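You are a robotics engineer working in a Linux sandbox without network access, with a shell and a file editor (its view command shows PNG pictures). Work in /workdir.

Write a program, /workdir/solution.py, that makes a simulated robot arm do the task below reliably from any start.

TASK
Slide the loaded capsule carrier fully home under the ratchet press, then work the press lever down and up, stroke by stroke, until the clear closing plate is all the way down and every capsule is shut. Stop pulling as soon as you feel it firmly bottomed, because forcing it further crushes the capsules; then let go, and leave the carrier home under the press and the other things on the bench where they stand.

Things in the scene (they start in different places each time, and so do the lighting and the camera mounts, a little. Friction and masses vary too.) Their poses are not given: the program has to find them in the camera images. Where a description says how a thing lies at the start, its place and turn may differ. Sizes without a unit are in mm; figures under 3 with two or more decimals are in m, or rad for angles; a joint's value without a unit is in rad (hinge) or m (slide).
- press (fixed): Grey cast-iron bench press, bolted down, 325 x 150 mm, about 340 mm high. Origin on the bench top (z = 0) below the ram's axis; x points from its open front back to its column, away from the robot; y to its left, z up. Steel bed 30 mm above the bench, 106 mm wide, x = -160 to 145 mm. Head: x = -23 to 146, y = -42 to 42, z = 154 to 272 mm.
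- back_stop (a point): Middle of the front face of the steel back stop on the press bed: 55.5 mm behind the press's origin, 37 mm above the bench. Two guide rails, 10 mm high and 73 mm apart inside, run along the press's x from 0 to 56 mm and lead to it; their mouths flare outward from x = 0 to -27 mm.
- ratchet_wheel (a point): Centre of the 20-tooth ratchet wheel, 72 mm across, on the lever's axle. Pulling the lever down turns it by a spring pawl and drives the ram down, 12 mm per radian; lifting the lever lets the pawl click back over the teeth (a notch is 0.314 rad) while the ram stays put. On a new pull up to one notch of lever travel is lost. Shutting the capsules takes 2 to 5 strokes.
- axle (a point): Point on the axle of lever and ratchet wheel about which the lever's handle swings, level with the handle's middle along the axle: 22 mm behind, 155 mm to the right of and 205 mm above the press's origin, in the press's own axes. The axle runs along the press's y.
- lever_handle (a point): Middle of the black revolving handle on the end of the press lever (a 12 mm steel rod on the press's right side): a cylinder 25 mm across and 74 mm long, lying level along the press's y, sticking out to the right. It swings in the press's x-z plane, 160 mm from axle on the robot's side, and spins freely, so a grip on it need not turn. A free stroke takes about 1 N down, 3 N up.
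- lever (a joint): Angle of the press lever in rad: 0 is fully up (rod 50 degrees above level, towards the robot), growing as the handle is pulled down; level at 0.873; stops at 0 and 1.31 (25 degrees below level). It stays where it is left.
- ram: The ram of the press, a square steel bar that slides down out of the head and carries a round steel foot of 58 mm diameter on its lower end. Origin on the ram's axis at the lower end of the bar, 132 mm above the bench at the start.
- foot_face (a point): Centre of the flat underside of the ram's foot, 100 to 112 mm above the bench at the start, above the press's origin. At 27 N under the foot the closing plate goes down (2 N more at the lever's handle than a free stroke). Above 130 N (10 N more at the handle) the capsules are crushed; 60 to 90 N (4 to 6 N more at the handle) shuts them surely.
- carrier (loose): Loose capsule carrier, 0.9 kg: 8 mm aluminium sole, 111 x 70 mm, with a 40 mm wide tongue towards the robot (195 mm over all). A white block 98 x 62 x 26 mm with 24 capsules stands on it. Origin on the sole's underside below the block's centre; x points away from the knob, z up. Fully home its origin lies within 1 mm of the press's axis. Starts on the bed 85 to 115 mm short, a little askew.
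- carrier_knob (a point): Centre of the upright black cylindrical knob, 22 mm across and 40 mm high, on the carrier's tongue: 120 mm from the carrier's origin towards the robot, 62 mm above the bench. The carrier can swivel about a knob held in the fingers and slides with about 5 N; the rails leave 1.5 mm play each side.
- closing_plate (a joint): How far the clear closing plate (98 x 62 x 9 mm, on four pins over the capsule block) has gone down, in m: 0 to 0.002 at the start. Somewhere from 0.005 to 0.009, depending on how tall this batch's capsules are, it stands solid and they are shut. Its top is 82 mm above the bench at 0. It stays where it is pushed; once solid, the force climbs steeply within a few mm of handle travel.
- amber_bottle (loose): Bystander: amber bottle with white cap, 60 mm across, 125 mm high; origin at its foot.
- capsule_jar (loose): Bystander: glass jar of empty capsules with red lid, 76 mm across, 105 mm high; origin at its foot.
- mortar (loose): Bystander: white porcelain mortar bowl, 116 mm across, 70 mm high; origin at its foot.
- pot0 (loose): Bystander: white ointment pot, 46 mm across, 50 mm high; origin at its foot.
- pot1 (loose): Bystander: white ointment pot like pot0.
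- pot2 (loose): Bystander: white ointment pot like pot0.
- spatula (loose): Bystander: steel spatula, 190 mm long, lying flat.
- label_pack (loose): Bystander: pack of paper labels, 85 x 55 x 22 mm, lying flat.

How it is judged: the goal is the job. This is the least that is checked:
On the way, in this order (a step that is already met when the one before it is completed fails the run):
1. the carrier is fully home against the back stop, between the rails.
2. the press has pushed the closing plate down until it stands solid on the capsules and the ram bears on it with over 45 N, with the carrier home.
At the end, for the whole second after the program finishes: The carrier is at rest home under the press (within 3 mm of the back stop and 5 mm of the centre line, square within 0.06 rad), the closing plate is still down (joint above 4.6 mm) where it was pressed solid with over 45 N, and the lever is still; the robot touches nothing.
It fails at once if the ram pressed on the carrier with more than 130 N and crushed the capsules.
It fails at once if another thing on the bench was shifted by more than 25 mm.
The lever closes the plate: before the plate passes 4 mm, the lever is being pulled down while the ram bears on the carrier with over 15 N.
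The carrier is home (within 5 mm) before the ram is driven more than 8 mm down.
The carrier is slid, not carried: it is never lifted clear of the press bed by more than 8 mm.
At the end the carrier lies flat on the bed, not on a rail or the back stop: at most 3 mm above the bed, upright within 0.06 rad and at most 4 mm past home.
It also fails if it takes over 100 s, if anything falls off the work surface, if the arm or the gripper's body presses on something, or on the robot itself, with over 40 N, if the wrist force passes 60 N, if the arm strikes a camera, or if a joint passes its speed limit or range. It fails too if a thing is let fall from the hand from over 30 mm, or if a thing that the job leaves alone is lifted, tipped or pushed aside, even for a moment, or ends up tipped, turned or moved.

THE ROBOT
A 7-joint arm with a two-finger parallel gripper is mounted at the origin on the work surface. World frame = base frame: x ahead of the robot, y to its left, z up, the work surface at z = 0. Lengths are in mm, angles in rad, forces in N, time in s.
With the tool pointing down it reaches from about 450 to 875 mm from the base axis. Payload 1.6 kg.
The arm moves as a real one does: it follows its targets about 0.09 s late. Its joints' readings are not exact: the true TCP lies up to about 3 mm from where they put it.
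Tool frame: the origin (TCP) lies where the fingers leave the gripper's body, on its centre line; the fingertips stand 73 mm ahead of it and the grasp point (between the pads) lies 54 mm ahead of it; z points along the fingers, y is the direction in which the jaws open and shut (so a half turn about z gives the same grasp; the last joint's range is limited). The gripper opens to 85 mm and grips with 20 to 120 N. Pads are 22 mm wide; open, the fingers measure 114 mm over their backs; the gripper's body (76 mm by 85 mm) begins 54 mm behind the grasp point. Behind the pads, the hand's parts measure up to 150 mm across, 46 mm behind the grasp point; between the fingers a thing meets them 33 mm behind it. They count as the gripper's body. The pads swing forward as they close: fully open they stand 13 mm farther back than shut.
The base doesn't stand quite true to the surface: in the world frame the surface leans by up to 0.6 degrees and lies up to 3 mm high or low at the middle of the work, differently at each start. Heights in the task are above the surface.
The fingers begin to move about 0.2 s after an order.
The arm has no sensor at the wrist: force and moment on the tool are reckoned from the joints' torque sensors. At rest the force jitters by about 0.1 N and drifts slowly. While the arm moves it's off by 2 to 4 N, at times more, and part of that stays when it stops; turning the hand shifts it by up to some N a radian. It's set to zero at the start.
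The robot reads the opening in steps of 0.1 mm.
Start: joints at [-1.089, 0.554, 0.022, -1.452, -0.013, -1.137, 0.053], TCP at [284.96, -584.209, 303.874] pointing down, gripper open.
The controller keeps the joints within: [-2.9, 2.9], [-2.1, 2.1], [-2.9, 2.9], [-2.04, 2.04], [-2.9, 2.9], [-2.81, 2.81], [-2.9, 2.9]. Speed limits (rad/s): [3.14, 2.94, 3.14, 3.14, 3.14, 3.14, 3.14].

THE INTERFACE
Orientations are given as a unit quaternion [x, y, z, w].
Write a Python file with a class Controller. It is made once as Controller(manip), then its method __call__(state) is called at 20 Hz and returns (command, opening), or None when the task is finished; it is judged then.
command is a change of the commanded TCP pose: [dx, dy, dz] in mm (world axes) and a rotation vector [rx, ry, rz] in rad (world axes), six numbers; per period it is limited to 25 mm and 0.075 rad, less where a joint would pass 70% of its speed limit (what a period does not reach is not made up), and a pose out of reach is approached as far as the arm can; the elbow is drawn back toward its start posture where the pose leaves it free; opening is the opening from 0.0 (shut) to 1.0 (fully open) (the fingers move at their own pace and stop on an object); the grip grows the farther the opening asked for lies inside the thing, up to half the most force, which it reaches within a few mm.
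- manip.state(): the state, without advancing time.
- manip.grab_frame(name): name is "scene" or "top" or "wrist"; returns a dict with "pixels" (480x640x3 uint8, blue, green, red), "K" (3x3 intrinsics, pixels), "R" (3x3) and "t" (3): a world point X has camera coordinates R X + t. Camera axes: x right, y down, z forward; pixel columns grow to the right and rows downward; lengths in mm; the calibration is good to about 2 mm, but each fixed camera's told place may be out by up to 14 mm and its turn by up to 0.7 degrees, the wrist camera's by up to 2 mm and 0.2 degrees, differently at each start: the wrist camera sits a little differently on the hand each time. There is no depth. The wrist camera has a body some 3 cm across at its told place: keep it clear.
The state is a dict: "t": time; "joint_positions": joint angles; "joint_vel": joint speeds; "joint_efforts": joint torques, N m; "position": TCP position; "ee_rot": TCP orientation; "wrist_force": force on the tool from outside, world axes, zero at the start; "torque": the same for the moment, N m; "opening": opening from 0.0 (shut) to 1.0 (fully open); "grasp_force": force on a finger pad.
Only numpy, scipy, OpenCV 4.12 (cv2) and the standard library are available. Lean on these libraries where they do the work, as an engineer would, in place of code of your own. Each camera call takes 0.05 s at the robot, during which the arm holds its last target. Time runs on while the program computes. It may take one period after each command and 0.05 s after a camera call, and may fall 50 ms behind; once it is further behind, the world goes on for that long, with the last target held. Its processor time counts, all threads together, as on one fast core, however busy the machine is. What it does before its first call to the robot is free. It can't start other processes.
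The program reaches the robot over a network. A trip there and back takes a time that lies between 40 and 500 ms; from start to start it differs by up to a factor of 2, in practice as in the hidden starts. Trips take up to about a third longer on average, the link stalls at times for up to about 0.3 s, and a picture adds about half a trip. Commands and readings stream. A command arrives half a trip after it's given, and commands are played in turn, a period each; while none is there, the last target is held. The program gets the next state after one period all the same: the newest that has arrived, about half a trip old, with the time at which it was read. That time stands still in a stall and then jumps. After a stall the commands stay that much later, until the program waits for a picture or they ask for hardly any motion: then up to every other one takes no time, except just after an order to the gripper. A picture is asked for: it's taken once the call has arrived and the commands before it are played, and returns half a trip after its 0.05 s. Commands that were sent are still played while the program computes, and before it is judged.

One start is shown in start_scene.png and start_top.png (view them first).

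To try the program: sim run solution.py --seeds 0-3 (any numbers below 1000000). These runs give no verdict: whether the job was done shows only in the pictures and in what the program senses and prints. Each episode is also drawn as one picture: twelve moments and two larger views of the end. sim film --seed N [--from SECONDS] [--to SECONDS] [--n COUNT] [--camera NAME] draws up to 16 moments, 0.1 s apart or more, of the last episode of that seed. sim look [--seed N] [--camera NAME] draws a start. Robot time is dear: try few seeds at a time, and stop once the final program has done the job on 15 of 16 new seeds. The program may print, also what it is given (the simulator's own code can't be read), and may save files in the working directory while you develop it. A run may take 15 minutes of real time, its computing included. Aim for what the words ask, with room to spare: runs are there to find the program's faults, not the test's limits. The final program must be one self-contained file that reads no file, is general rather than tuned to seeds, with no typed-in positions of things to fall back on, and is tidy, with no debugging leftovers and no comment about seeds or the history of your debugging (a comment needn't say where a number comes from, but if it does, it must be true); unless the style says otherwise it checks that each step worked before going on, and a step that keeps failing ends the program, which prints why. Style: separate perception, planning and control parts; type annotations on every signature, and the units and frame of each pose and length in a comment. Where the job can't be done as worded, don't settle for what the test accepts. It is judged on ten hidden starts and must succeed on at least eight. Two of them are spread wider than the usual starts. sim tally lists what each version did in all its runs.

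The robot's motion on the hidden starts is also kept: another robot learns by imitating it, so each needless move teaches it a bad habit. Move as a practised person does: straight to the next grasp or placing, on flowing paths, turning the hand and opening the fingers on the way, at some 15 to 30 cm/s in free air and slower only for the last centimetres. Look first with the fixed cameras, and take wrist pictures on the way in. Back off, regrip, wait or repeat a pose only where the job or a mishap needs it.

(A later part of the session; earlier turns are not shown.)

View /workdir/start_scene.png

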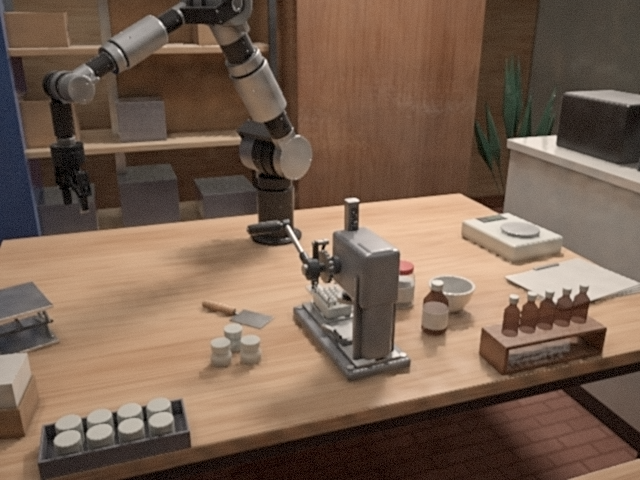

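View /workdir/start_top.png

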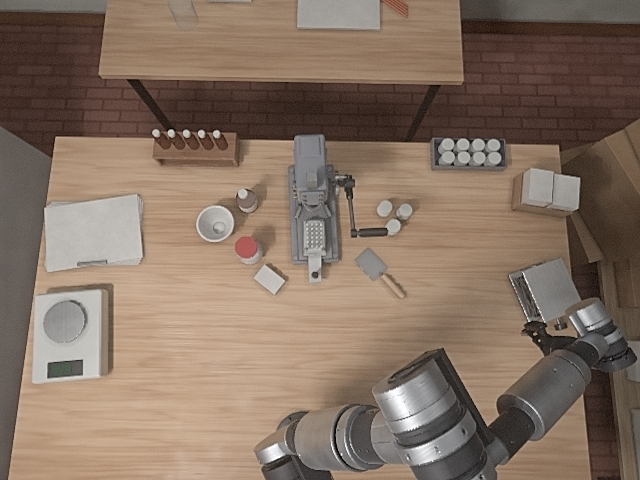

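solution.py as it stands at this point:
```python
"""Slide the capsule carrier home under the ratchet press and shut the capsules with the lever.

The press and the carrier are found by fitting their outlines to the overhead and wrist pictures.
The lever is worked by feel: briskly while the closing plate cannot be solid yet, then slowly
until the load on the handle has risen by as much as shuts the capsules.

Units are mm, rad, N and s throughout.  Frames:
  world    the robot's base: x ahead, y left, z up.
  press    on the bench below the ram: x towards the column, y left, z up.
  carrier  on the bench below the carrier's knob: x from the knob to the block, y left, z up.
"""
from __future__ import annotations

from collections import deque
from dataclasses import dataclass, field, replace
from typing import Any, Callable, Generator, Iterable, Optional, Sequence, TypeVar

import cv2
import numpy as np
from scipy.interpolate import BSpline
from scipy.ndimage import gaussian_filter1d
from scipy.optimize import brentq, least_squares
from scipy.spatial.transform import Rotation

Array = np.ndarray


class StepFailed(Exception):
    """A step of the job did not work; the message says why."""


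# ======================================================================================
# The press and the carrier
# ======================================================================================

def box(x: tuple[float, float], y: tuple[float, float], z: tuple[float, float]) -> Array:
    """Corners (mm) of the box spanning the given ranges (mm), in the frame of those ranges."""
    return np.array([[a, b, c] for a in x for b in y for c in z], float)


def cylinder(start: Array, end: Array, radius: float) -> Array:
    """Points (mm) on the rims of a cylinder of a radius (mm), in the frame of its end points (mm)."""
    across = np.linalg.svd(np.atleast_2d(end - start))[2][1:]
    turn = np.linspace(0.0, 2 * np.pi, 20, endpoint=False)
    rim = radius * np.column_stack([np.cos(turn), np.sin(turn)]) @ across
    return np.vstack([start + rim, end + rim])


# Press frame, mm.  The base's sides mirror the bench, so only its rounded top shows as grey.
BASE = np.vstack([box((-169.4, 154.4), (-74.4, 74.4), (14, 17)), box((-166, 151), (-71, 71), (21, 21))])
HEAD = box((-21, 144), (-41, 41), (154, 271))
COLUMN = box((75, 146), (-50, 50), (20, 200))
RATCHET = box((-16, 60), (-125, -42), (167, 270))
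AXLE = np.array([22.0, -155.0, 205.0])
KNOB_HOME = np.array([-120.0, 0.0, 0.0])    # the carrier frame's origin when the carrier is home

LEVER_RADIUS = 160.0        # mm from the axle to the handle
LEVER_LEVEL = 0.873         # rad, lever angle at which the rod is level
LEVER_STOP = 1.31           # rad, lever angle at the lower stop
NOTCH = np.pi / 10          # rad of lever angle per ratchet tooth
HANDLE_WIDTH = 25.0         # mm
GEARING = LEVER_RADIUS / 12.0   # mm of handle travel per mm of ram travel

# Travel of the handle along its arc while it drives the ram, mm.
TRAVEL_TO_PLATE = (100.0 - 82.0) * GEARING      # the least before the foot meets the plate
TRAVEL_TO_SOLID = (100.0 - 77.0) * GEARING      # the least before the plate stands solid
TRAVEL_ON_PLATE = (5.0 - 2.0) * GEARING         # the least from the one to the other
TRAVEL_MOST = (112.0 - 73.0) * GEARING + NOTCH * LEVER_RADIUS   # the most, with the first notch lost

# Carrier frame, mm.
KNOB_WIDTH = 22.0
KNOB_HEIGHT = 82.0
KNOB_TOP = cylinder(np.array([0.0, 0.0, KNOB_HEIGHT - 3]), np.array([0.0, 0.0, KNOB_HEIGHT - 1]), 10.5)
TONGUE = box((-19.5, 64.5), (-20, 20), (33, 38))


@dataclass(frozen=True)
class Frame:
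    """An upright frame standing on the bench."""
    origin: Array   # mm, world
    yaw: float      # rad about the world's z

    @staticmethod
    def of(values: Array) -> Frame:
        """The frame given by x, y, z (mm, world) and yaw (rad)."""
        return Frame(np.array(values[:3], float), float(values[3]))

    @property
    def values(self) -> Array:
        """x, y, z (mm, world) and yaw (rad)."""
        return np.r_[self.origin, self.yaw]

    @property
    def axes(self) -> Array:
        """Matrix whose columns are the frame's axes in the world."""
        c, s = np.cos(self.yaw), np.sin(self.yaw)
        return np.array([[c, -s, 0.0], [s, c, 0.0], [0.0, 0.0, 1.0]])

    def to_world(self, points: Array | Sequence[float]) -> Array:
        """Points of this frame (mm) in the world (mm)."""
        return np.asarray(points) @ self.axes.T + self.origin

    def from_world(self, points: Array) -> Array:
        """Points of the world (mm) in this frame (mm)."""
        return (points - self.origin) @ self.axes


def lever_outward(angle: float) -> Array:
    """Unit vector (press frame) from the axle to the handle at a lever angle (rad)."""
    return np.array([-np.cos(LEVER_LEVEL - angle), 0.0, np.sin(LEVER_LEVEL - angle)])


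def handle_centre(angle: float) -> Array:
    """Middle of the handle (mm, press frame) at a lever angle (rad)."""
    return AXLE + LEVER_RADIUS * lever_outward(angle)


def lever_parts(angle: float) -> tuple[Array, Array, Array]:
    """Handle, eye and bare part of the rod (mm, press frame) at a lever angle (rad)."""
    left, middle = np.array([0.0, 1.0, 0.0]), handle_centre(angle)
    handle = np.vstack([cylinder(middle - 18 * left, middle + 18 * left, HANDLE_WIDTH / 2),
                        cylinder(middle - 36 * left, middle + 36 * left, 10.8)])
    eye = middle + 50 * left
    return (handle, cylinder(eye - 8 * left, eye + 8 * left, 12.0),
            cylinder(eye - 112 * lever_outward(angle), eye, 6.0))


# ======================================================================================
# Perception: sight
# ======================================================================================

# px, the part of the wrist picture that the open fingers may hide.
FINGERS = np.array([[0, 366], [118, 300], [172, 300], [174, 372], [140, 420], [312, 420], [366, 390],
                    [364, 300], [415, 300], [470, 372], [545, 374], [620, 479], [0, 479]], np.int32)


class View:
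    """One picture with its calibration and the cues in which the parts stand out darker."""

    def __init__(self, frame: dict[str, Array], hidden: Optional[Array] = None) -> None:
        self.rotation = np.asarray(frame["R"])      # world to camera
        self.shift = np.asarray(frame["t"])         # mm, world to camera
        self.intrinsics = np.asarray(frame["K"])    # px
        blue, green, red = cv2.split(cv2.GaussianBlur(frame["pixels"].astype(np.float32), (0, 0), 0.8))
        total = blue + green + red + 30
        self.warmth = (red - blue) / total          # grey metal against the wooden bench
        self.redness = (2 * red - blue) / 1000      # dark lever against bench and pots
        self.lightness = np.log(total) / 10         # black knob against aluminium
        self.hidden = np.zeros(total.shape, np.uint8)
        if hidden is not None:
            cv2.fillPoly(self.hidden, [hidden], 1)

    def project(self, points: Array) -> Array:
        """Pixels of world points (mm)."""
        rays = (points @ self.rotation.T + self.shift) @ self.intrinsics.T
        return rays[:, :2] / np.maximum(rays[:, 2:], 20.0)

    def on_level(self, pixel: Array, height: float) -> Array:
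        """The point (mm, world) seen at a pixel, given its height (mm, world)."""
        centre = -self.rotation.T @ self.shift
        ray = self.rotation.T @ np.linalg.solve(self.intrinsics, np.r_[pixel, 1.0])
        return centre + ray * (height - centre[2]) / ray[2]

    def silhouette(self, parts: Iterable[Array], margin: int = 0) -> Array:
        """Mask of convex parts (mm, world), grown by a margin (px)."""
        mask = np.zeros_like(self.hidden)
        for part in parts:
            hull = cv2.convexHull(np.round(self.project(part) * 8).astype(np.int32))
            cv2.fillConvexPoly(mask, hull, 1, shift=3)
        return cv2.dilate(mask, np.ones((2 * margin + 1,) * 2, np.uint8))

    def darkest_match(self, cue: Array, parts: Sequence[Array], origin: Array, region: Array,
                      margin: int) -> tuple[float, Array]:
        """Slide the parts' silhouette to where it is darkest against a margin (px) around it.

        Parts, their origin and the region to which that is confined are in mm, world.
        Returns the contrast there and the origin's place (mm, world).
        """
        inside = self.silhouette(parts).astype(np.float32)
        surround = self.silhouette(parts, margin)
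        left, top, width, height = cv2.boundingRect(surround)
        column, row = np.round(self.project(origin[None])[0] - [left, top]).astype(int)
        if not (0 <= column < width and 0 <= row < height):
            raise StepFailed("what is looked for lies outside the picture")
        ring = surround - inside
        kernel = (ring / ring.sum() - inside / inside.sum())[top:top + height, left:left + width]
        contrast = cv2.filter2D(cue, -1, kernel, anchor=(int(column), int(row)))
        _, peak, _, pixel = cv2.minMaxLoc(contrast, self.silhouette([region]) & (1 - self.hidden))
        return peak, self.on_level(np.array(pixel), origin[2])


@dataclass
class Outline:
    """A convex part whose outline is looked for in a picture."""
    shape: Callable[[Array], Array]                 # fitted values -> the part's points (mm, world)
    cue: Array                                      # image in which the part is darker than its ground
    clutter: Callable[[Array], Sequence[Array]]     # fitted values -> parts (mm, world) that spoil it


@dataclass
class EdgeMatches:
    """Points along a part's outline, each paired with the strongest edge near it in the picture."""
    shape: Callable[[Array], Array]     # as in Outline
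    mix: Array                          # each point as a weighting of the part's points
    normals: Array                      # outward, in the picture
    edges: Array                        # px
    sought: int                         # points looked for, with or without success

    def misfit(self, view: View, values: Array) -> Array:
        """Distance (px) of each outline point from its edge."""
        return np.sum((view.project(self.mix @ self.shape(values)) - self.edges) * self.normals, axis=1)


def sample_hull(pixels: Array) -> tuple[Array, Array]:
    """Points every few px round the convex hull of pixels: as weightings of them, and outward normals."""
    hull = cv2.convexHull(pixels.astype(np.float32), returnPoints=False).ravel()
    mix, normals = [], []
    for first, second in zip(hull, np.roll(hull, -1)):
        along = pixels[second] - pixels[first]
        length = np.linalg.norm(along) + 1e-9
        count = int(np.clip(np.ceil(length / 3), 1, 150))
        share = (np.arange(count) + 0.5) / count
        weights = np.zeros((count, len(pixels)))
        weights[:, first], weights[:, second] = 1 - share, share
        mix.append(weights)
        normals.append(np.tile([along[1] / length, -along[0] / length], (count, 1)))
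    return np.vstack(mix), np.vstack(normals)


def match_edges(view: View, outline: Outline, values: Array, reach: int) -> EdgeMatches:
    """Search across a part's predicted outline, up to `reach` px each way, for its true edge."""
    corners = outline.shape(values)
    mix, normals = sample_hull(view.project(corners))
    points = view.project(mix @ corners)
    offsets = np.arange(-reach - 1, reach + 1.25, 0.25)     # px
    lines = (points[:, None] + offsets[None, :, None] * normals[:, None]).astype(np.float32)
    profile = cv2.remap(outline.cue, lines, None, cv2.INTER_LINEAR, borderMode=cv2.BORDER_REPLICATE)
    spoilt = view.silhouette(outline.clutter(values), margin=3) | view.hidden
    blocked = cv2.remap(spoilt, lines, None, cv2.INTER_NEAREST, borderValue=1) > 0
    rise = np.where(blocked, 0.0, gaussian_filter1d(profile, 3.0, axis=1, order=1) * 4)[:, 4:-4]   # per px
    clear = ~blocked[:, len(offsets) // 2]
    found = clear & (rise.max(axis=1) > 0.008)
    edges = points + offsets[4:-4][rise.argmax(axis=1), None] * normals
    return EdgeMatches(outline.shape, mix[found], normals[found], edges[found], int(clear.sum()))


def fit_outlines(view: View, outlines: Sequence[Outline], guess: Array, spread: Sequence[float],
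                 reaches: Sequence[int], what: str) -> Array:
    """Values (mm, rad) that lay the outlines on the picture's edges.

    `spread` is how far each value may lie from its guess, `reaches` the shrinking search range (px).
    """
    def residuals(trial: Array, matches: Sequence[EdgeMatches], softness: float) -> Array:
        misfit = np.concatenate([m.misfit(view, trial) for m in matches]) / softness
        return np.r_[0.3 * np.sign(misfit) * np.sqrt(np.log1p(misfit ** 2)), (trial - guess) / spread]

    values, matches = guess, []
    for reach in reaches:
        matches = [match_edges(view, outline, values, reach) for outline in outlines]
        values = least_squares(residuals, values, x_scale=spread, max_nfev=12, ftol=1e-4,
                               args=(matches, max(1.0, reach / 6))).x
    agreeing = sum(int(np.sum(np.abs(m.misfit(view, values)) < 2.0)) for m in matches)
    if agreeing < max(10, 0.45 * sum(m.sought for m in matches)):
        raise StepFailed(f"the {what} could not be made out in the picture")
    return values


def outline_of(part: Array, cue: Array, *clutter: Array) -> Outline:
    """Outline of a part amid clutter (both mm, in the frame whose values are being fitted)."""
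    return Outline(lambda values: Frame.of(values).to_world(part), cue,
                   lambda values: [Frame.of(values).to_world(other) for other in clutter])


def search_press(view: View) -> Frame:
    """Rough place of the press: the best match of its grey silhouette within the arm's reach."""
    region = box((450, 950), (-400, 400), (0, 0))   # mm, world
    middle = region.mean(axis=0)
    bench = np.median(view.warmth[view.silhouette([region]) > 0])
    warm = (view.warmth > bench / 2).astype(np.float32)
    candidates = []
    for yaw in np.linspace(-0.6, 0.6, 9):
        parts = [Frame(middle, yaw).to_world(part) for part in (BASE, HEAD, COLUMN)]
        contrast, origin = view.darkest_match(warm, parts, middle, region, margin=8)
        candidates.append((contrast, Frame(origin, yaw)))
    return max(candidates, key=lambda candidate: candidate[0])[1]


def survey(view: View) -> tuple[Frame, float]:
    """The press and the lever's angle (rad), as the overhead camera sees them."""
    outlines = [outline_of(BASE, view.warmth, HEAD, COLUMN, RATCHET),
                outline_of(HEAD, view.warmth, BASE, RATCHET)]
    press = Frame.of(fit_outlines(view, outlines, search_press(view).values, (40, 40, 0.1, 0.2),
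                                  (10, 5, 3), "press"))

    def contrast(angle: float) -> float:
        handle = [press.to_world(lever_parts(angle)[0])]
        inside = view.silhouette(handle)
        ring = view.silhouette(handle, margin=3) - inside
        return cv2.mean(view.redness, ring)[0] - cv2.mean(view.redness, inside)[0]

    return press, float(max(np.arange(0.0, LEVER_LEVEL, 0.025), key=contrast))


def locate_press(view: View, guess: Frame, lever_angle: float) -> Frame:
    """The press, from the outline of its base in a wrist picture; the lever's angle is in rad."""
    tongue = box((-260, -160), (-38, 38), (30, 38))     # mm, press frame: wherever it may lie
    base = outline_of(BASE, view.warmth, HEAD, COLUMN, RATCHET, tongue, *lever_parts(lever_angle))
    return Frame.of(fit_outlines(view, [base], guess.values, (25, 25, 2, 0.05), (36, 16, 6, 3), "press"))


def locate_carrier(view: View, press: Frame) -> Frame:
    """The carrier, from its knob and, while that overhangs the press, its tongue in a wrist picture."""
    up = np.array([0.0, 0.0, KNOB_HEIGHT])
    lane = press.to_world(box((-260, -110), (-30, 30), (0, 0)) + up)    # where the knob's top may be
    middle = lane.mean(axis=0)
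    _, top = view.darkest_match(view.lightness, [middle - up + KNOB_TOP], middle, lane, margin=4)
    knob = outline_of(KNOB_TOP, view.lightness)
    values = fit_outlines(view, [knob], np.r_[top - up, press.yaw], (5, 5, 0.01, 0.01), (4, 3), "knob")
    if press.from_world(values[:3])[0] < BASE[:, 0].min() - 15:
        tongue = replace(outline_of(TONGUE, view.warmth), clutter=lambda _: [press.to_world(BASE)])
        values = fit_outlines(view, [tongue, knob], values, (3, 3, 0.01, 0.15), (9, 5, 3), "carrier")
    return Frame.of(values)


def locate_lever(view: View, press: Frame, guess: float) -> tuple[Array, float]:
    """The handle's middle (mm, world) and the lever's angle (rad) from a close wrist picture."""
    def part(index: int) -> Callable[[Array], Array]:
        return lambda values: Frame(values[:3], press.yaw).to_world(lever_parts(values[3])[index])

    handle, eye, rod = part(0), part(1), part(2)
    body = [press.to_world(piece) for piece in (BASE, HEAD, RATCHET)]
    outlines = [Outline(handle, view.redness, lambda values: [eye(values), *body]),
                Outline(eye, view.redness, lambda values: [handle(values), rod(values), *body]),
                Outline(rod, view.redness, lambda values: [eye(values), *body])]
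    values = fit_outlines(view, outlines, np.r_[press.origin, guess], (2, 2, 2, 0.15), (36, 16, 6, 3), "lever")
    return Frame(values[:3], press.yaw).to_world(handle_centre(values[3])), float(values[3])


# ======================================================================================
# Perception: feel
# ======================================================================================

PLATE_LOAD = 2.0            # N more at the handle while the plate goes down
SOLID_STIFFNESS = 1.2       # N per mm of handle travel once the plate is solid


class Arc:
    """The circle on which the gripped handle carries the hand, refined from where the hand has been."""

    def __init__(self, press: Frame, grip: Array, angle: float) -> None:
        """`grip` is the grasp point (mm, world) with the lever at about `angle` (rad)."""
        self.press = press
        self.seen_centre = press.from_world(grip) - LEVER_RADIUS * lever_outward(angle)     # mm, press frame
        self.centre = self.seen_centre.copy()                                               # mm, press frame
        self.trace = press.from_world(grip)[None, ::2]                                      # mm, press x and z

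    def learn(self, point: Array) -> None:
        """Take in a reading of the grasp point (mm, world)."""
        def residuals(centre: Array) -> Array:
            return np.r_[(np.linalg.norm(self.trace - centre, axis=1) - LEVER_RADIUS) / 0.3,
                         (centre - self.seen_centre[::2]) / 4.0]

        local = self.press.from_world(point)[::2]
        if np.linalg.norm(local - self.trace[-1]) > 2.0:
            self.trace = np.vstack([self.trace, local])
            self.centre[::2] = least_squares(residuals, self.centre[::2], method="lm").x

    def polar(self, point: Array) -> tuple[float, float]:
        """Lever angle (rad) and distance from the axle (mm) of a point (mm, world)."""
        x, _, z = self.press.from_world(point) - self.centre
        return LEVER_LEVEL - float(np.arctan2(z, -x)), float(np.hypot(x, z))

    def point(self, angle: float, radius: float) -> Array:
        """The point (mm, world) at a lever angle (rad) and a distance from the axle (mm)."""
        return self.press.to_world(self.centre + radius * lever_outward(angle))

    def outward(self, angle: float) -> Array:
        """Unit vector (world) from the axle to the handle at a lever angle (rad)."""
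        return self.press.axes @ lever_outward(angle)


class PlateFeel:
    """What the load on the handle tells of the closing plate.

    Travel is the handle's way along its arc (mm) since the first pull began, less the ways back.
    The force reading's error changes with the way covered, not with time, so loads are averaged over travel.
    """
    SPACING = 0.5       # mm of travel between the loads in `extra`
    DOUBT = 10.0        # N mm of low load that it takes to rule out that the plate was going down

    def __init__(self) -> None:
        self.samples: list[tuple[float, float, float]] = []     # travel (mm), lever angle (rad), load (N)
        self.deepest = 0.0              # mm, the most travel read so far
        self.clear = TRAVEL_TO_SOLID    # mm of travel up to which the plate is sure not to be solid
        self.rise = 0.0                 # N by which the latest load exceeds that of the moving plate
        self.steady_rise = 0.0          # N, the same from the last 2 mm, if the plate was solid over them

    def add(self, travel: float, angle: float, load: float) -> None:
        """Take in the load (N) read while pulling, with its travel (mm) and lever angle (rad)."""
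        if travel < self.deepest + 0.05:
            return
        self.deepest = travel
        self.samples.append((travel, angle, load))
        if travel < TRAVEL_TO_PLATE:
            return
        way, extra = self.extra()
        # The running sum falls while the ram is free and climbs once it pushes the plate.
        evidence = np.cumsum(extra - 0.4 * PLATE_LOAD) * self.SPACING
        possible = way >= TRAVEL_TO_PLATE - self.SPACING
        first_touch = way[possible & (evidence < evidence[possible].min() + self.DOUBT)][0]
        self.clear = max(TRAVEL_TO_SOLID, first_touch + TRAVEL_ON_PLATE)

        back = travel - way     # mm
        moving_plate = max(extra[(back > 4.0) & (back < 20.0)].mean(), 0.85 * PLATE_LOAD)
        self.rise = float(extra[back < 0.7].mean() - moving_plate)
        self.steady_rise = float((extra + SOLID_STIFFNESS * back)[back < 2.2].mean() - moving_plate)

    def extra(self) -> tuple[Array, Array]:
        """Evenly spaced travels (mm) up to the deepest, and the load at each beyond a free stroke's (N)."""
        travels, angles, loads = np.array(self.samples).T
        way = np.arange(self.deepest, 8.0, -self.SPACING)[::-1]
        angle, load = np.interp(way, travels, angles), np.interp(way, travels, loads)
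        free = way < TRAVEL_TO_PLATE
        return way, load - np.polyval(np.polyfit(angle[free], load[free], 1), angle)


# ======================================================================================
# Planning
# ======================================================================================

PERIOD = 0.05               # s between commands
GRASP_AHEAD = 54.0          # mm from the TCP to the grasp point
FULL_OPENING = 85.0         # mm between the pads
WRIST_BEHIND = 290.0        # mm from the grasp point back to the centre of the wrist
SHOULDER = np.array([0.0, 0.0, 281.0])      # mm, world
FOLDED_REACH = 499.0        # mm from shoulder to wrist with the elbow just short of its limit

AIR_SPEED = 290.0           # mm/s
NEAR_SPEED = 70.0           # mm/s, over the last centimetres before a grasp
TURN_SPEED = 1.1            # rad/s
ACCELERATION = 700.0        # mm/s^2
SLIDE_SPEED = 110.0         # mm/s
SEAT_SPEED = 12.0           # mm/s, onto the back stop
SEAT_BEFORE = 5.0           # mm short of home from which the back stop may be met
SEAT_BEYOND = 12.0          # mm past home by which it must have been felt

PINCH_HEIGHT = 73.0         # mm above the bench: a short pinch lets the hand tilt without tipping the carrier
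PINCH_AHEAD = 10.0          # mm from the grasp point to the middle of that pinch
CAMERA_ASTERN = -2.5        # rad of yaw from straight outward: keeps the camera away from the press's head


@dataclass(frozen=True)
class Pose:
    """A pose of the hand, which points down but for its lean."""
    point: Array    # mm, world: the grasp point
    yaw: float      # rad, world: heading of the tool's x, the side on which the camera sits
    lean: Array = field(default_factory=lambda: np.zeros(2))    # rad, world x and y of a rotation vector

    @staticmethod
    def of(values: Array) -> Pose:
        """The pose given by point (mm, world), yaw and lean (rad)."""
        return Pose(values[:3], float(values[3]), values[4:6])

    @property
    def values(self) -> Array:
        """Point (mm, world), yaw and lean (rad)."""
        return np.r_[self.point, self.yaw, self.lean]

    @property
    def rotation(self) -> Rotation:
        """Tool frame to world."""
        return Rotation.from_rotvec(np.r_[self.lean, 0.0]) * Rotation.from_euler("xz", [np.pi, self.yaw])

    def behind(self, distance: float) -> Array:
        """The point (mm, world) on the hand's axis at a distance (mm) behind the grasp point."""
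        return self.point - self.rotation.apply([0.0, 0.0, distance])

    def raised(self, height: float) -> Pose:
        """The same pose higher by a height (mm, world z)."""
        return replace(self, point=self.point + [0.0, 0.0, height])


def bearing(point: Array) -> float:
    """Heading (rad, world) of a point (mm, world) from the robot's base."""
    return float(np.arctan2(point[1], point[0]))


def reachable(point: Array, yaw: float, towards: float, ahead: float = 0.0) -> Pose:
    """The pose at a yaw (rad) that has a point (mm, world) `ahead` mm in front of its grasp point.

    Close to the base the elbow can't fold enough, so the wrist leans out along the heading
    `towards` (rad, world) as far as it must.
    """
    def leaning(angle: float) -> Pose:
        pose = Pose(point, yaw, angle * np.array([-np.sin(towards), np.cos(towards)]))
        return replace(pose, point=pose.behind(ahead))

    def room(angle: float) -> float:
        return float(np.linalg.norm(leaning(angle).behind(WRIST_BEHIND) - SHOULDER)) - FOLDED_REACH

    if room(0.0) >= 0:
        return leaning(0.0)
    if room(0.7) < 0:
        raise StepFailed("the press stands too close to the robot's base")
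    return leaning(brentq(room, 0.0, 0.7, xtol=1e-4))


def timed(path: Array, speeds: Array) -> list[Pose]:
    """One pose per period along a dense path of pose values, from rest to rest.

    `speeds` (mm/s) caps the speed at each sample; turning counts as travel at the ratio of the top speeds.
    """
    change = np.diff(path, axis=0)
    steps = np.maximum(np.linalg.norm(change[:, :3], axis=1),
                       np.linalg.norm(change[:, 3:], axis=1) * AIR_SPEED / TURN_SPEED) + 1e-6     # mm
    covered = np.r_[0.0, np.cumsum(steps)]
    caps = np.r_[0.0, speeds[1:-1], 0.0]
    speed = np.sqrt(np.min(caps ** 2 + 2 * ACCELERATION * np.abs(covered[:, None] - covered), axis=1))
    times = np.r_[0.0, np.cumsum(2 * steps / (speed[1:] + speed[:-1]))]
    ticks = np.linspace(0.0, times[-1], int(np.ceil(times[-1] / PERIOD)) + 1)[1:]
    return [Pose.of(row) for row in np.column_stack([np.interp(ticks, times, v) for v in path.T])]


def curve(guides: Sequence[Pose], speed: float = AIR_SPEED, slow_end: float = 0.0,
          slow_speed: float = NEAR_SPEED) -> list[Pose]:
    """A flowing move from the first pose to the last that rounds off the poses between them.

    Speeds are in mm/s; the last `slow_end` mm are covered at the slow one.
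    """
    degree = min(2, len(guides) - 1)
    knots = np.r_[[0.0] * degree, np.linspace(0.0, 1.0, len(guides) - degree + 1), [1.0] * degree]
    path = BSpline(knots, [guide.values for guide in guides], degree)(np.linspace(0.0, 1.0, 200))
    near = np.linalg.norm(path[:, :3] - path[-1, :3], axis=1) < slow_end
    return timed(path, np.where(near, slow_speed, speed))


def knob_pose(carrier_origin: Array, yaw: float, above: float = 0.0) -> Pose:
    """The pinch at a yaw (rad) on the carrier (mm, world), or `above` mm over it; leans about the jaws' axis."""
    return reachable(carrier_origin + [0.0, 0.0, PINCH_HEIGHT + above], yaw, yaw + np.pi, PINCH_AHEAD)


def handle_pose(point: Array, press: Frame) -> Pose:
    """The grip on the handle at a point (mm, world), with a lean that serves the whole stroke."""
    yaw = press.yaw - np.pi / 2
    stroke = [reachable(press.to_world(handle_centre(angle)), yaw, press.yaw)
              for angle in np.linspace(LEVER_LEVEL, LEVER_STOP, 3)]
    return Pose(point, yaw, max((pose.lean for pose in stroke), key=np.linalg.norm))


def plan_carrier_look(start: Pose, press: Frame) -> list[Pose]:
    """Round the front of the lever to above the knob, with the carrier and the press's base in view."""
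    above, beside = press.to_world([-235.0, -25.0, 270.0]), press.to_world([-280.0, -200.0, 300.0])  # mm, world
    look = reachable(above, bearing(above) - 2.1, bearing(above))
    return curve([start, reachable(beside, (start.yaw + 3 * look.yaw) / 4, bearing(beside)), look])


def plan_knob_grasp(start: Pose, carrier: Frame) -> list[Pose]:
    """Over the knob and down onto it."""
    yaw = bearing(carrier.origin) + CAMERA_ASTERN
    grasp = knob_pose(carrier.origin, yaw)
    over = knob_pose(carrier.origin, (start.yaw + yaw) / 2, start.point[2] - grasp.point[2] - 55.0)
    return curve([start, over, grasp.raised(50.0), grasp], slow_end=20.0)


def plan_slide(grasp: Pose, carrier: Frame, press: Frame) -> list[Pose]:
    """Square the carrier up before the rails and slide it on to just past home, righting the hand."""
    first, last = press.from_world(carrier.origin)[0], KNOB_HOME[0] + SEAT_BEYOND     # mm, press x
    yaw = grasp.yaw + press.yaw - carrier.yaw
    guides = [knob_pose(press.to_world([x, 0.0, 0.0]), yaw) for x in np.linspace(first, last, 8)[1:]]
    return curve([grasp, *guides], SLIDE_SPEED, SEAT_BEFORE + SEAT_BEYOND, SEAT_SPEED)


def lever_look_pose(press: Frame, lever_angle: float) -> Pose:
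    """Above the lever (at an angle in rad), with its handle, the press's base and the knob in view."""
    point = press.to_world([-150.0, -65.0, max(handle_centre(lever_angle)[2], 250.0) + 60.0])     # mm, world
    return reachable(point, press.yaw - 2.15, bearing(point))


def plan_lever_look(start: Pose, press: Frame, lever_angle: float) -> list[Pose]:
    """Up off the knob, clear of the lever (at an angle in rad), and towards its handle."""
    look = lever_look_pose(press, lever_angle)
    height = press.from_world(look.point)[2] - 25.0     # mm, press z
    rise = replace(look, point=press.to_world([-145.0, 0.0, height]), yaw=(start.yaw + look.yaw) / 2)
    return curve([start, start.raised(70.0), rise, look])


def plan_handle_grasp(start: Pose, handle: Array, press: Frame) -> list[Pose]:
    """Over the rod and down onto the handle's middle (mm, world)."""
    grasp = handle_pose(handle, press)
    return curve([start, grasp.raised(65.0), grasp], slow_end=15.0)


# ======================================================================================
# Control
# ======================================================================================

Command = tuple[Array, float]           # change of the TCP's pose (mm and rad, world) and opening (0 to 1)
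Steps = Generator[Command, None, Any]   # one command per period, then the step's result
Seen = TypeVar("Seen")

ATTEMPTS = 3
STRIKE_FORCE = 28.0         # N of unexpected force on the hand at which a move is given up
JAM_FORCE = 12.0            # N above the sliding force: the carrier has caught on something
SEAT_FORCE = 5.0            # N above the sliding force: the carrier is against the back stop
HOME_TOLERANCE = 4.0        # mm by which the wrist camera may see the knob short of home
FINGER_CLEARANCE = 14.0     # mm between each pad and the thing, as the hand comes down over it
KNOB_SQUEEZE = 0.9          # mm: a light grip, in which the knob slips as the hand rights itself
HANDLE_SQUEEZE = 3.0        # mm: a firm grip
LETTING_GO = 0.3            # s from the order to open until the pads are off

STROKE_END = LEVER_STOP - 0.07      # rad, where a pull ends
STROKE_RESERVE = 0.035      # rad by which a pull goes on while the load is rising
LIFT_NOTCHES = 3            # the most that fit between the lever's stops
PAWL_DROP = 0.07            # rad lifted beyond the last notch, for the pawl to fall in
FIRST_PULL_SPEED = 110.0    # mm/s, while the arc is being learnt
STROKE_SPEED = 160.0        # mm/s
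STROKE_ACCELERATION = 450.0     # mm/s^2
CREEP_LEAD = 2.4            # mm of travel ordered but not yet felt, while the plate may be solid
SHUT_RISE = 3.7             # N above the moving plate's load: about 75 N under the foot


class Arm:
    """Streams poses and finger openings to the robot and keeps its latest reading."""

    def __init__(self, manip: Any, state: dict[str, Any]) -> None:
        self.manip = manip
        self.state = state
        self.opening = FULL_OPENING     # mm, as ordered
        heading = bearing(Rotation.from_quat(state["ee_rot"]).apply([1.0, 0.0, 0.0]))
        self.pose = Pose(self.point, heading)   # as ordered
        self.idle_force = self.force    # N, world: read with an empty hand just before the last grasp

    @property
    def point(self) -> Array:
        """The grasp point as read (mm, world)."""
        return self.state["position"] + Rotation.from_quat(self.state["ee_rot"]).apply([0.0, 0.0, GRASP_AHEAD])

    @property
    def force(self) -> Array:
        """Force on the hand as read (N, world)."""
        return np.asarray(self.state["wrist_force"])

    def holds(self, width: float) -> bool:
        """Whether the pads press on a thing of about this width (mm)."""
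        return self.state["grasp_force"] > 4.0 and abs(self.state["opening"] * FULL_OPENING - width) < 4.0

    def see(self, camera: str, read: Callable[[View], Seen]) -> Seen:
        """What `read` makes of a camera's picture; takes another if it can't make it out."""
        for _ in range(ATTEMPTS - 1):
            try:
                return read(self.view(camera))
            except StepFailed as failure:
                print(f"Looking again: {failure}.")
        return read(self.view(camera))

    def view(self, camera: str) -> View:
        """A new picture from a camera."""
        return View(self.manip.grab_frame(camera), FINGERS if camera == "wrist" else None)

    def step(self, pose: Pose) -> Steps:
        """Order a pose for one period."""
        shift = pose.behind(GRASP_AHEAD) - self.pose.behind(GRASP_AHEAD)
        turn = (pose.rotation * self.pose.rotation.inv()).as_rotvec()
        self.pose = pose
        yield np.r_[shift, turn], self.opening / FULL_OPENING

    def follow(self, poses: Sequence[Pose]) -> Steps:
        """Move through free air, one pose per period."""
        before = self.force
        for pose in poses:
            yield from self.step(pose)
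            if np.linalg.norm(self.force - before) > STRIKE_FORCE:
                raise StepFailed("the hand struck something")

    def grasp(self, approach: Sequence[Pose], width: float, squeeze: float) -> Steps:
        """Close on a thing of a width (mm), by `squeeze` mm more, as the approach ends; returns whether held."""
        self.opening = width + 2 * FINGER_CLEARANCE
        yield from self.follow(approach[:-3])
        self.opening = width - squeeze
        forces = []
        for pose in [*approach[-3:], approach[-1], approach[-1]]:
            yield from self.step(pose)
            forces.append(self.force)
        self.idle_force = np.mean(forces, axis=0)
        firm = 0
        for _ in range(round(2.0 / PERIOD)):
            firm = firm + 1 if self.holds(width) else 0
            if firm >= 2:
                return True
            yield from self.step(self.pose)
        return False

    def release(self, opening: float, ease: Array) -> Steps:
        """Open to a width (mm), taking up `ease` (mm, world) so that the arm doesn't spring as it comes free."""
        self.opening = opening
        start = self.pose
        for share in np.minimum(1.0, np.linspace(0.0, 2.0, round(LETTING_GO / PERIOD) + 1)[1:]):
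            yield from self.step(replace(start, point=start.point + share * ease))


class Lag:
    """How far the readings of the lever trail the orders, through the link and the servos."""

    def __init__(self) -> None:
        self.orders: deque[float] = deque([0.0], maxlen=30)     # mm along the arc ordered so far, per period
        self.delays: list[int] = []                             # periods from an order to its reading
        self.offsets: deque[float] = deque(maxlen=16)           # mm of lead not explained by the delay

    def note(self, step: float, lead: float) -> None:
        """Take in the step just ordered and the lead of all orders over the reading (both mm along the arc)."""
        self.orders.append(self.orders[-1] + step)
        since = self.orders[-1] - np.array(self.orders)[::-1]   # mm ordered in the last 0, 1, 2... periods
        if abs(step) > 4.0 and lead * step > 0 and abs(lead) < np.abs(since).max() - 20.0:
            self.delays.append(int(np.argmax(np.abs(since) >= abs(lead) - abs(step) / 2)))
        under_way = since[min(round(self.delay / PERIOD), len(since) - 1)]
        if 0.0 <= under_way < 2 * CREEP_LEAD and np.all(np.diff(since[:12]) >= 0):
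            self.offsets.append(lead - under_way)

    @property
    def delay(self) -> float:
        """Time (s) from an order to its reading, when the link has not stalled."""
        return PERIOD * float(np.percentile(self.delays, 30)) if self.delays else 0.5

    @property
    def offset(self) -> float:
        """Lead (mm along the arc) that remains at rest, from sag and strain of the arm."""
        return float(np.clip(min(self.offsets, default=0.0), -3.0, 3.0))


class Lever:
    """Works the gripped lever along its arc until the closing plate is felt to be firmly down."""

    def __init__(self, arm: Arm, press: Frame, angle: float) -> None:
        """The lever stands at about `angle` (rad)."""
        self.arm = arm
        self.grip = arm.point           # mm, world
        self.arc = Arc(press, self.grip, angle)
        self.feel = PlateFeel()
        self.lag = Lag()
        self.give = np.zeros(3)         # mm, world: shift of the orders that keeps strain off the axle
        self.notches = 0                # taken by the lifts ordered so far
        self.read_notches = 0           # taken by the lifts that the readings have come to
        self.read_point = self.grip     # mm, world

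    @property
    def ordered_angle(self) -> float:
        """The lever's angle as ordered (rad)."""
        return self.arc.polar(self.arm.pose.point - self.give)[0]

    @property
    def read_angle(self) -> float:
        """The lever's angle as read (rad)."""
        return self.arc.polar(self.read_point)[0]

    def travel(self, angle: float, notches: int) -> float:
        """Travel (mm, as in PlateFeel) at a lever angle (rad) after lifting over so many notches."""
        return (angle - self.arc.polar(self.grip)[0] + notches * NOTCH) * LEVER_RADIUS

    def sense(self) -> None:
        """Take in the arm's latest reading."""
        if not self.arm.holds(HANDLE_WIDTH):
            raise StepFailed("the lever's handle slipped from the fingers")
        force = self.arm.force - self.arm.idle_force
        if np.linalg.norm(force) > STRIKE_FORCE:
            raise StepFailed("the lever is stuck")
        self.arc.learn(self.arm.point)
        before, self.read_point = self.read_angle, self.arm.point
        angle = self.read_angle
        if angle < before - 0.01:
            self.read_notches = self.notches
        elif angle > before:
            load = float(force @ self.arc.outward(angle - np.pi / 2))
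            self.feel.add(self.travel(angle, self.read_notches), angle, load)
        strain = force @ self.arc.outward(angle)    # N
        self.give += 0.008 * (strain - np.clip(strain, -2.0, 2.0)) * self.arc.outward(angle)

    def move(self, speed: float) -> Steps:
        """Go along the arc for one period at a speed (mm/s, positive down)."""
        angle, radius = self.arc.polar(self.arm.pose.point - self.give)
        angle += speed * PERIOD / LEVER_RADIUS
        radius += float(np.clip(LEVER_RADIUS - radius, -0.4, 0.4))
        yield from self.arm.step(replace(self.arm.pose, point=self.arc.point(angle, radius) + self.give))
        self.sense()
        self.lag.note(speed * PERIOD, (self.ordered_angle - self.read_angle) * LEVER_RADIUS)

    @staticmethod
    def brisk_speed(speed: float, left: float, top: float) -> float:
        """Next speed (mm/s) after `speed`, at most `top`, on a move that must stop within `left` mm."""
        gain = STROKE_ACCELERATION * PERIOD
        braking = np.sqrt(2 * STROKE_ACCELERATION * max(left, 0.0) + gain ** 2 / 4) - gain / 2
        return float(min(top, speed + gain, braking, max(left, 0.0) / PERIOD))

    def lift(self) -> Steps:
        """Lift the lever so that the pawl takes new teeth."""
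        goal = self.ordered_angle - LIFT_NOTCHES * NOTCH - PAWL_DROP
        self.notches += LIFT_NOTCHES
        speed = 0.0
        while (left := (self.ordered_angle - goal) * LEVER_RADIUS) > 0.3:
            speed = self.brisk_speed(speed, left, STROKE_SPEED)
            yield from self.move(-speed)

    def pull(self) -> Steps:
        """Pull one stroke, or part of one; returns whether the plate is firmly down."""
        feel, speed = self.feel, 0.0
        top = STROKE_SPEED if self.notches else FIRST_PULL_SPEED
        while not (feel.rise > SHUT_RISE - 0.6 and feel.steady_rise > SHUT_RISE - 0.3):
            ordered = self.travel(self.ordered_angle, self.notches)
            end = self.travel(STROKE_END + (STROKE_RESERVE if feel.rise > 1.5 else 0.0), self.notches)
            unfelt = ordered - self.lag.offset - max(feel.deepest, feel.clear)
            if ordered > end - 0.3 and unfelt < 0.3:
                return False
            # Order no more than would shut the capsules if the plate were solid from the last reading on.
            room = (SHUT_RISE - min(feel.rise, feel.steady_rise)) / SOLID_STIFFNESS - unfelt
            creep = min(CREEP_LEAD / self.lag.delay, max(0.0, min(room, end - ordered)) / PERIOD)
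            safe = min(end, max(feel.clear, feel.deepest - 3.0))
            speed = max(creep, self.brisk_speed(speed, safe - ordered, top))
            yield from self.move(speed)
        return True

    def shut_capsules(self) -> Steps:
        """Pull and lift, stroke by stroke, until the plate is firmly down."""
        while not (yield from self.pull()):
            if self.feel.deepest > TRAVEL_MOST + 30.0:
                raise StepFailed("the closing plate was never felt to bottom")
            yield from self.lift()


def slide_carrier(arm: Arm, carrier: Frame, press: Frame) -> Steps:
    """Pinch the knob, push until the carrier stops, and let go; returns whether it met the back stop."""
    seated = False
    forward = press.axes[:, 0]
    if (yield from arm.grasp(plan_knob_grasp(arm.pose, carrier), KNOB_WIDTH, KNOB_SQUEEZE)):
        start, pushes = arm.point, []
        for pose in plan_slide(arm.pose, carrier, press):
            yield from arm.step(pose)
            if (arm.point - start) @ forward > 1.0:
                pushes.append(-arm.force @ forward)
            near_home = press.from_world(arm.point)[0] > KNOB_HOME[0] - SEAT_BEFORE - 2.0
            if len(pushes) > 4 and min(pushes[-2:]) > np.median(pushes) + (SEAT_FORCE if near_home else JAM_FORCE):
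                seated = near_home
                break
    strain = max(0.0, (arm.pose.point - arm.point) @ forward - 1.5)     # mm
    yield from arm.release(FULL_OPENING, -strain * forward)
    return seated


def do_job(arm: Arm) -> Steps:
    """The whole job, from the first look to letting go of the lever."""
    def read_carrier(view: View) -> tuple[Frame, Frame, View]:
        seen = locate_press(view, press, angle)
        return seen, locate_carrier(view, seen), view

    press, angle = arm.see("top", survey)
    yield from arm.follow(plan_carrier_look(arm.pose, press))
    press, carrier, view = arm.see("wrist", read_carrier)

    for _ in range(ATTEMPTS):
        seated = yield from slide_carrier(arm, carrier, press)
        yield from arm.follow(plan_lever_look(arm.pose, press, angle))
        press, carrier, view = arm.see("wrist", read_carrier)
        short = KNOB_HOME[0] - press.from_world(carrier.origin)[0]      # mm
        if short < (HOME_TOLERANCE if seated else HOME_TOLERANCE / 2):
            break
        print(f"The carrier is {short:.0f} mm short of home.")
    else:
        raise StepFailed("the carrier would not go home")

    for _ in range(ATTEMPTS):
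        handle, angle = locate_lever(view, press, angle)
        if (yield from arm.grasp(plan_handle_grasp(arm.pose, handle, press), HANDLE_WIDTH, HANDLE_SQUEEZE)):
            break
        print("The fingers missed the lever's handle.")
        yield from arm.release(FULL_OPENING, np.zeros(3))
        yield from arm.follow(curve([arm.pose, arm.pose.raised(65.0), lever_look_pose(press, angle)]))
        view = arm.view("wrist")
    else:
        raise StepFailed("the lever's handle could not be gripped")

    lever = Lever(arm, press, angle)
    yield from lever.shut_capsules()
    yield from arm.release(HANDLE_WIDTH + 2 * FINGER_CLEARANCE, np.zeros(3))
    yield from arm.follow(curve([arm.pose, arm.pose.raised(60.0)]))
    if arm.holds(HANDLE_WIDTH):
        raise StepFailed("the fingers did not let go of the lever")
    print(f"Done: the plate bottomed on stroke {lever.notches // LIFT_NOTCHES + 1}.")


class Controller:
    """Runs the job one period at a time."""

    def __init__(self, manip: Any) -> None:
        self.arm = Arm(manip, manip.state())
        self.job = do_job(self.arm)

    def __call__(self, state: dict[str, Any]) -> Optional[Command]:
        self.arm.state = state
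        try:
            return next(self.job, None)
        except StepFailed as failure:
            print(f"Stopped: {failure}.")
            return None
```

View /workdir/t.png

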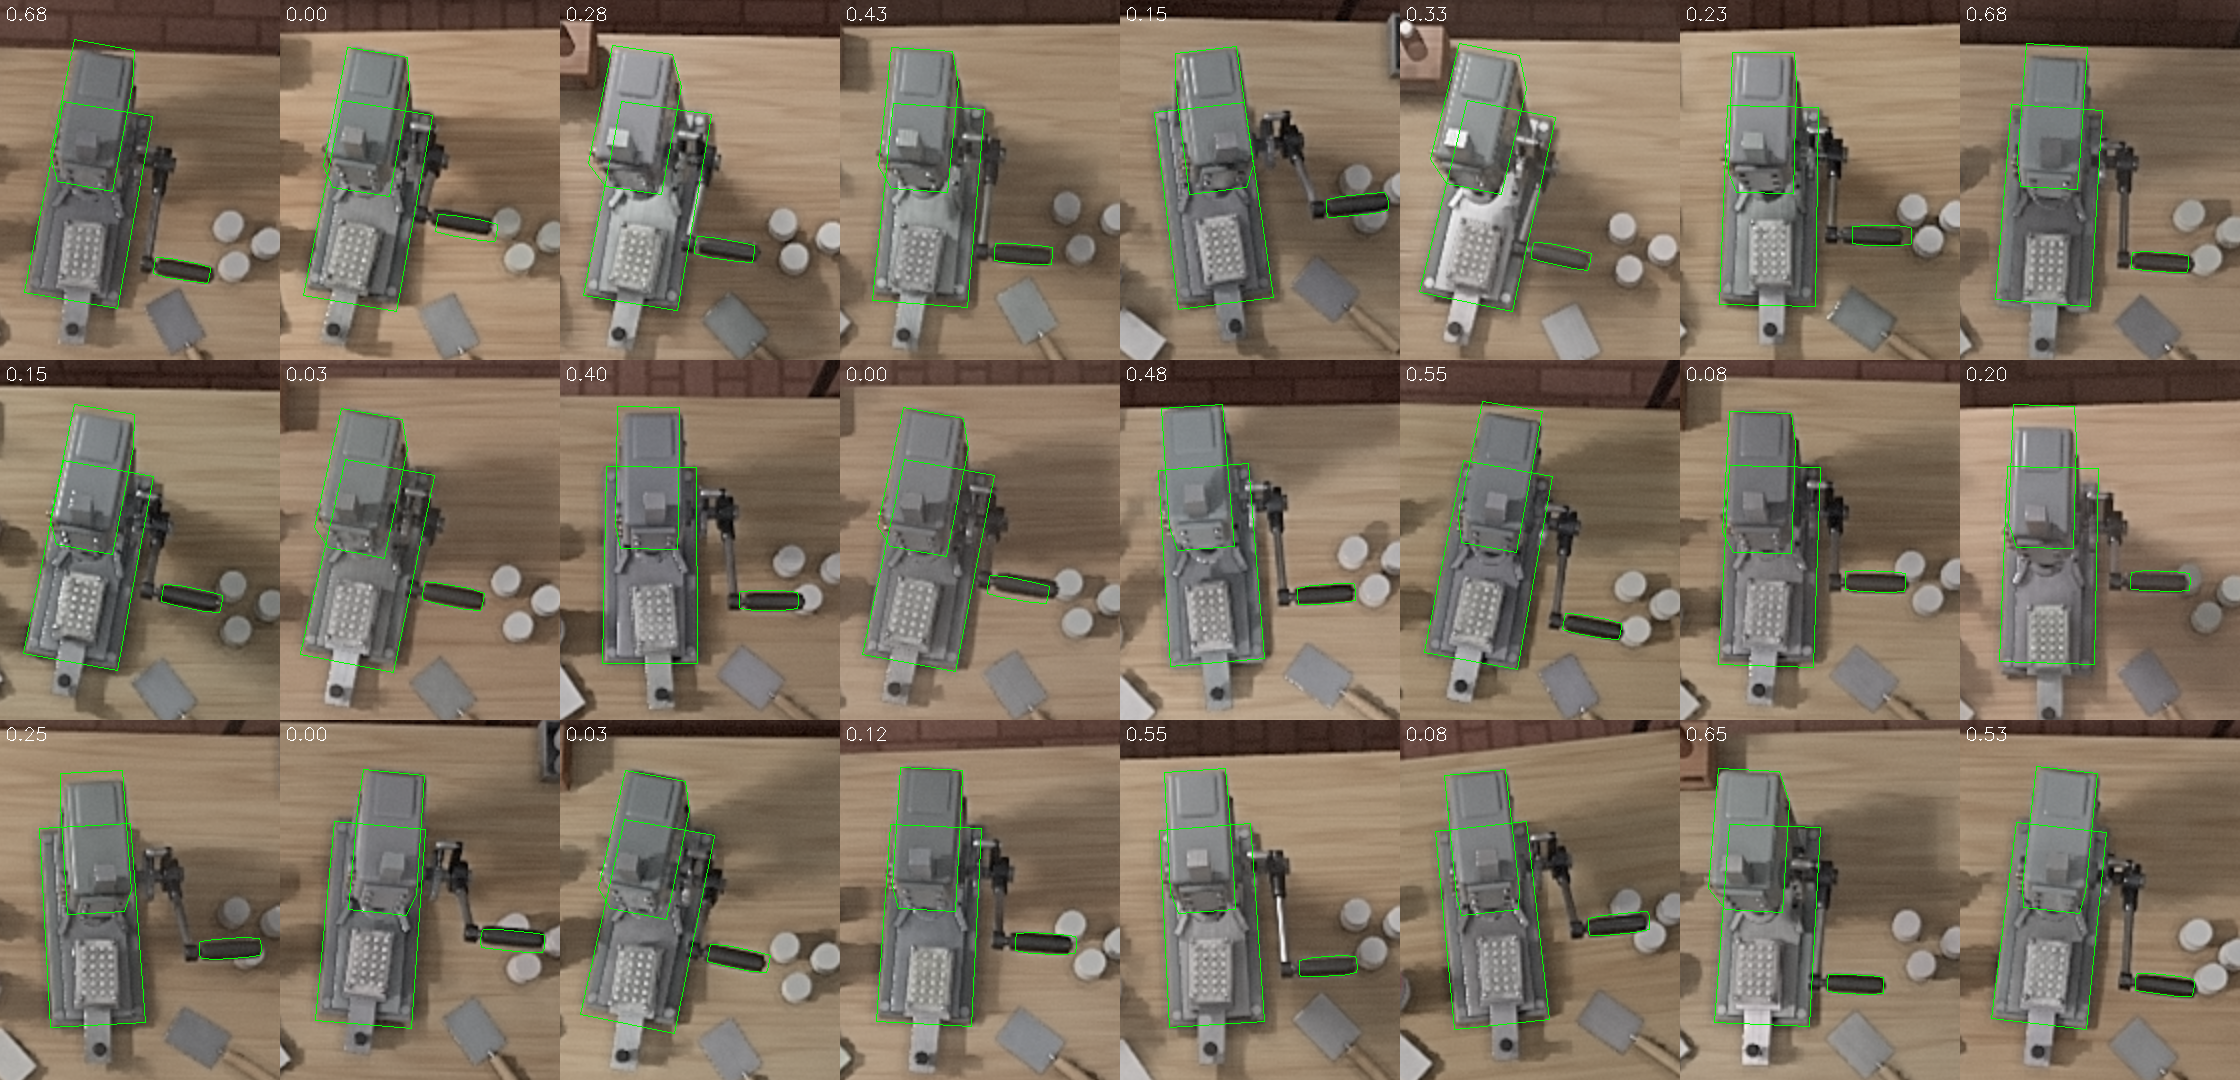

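```bash
cd /workdir; python3 - <<'E'
p=open('solution.py').read()
def R(a,b):
    global p
    assert a in p,a
    p=p.replace(a,b)
R('''KNOB_TOP = cylinder(np.array([0.0, 0.0, KNOB_HEIGHT - 3]), np.array([0.0, 0.0, KNOB_HEIGHT - 1]), 10.5)
TONGUE = box((-19.5, 64.5), (-20, 20), (33, 38))''','''KNOB_TOP = cylinder(np.array([0.0, 0.0, KNOB_HEIGHT - 4]), np.array([0.0, 0.0, KNOB_HEIGHT]), KNOB_WIDTH / 2)
KNOB = cylinder(np.array([0.0, 0.0, 42.0]), np.array([0.0, 0.0, KNOB_HEIGHT - 2]), KNOB_WIDTH / 2 - 0.5)
TONGUE = box((-19.5, 64.5), (-20, 20), (33, 38))''')
R('''    knob = outline_of(KNOB_TOP, view.lightness)
    values = fit_outlines(view, [knob], np.r_[top - up, press.yaw], (5, 5, 0.01, 0.01), (4, 3), "knob")
    if press.from_world(values[:3])[0] < BASE[:, 0].min() - 15:
        tongue = replace(outline_of(TONGUE, view.warmth), clutter=lambda _: [press.to_world(BASE)])
        values = fit_outlines(view, [tongue, knob], values, (3, 3, 0.01, 0.15), (9, 5, 3), "carrier")
    return Frame.of(values)''','''    guess = np.r_[top - up, press.yaw]
    if press.from_world(top)[0] < BASE[:, 0].min() - 15:
        tongue = replace(outline_of(TONGUE, view.warmth), clutter=lambda _: [press.to_world(BASE)])
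        return Frame.of(fit_outlines(view, [tongue], guess, (8, 8, 0.01, 0.15), (12, 6, 3), "carrier"))
    knob = outline_of(KNOB, view.lightness)
    return Frame.of(fit_outlines(view, [knob], guess, (8, 8, 0.01, 0.01), (5, 3), "knob"))''')
R('''        self.delays: list[int] = [] ''','''        self.lead = 0.0                                         # mm, as last noted
        self.delays: list[int] = [] ''')
R('''        if abs(step) > 4.0 and lead * step > 0 and abs(lead) < np.abs(since).max() - 20.0:
''','''        read_step, self.lead = step - (lead - self.lead), lead
        if abs(step) > 4.0 and read_step * np.sign(step) > 3.0:
''')
R("feel.rise > SHUT_RISE - 0.6 and feel.steady_rise > SHUT_RISE - 0.3","min(feel.rise + 0.4, feel.steady_rise) > FIRM_RISE")
R("SHUT_RISE = 3.7 ","FIRM_RISE = 3.2\nSHUT_RISE = 3.7 ")
open('solution.py','w').write(p)
E
python3 tp2.py; export OMP_NUM_THREADS=1 OPENBLAS_NUM_THREADS=1; time python3 mc.py 500 "[dict(CREEP_LEAD=2.6,SHUT_RISE=3.4,FIRM_RISE=3.2),dict(CREEP_LEAD=2.6,SHUT_RISE=3.7,FIRM_RISE=3.0),dict(CREEP_LEAD=3.0,SHUT_RISE=4.2,FIRM_RISE=3.0),dict(CREEP_LEAD=2.6,SHUT_RISE=3.4,FIRM_RISE=3.2,RT=2.2)]"
```

```text
[-10.45  22.92   2.43] [-0.8  -0.9  -0.07] car [-225.05    0.39    0.  ] -0.013 home [-120.12   -3.38   -0.  ] q 0.43 0.420 true 0.460 t 0.47 0.13 0.38
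[10.64  6.52 -1.85] [ 1.06 -0.64  0.84] car [-215.97   11.11   -0.  ] -0.065 home [-122.04   -2.56   -0.  ] q 0.60 0.643 true 0.632 t 0.54 0.14 0.43
{'CREEP_LEAD': 2.6, 'SHUT_RISE': 3.4, 'FIRM_RISE': 3.2} F pct [  0.  55.  62.  79.  94. 101. 110.] <45 [252 401] >130 [] in60-90 0.85 t [18.9 28.5 39.1] slow [10.3 19.6 30.3] strokes [  0   0   0 180 320] d-rtt [0.08 0.13 0.28]
{'CREEP_LEAD': 2.6, 'SHUT_RISE': 3.7, 'FIRM_RISE': 3.0} F pct [  0.  50.  64.  80.  96. 104. 112.] <45 [208 276 381 401 486] >130 [] in60-90 0.83 t [18.1 26.6 38.1] slow [ 9.4 17.9 28.7] strokes [  0   0   0 180 320] d-rtt [0.08 0.13 0.28]
{'CREEP_LEAD': 3.0, 'SHUT_RISE': 4.2, 'FIRM_RISE': 3.0} F pct [  0.  56.  66.  85. 103. 117. 129.] <45 [391 486] >130 [] in60-90 0.70 t [17.  24.2 32.6] slow [ 7.9 15.3 23.9] strokes [  0   0   0 182 318] d-rtt [0.08 0.13 0.28]
{'CREEP_LEAD': 2.6, 'SHUT_RISE': 3.4, 'FIRM_RISE': 3.2, 'RT': 2.2} F pct [ -1.  52.  62.  79.  94.  98. 106.] <45 [221 307 354] >130 [] in60-90 0.85 t [25.8 41.5 72.9] slow [17.1 32.  62. ] strokes [  2   0   0 181 317] d-rtt [0.12 0.18 0.3 ]
Traceback (most recent call last):
  File "/workdir/tp2.py", line 6, in <module>
    W=[View(f,FINGERS) for f in D['fr'] if f['name']=='wrist'];A=locate_press(W[0],P,q);C=locate_carrier(W[0],A);t2=time.time()
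                                                                                          ~~~~~~~~~~~~~~^^^^^^^^
  File "/workdir/solution.py", line 321, in locate_carrier
    return Frame.of(fit_outlines(view, [tongue], guess, (8, 8, 0.01, 0.15), (12, 6, 3), "carrier"))
                    ~~~~~~~~~~~~^^^^^^^^^^^^^^^^^^^^^^^^^^^^^^^^^^^^^^^^^^^^^^^^^^^^^^^^^^^^^^^^^^
  File "/workdir/solution.py", line 265, in fit_outlines
    raise StepFailed(f"the {what} could not be made out in the picture")
solution.StepFailed: the carrier could not be made out in the picture

real	4m51.519s
user	18m41.269s
sys	0m0.925s
```

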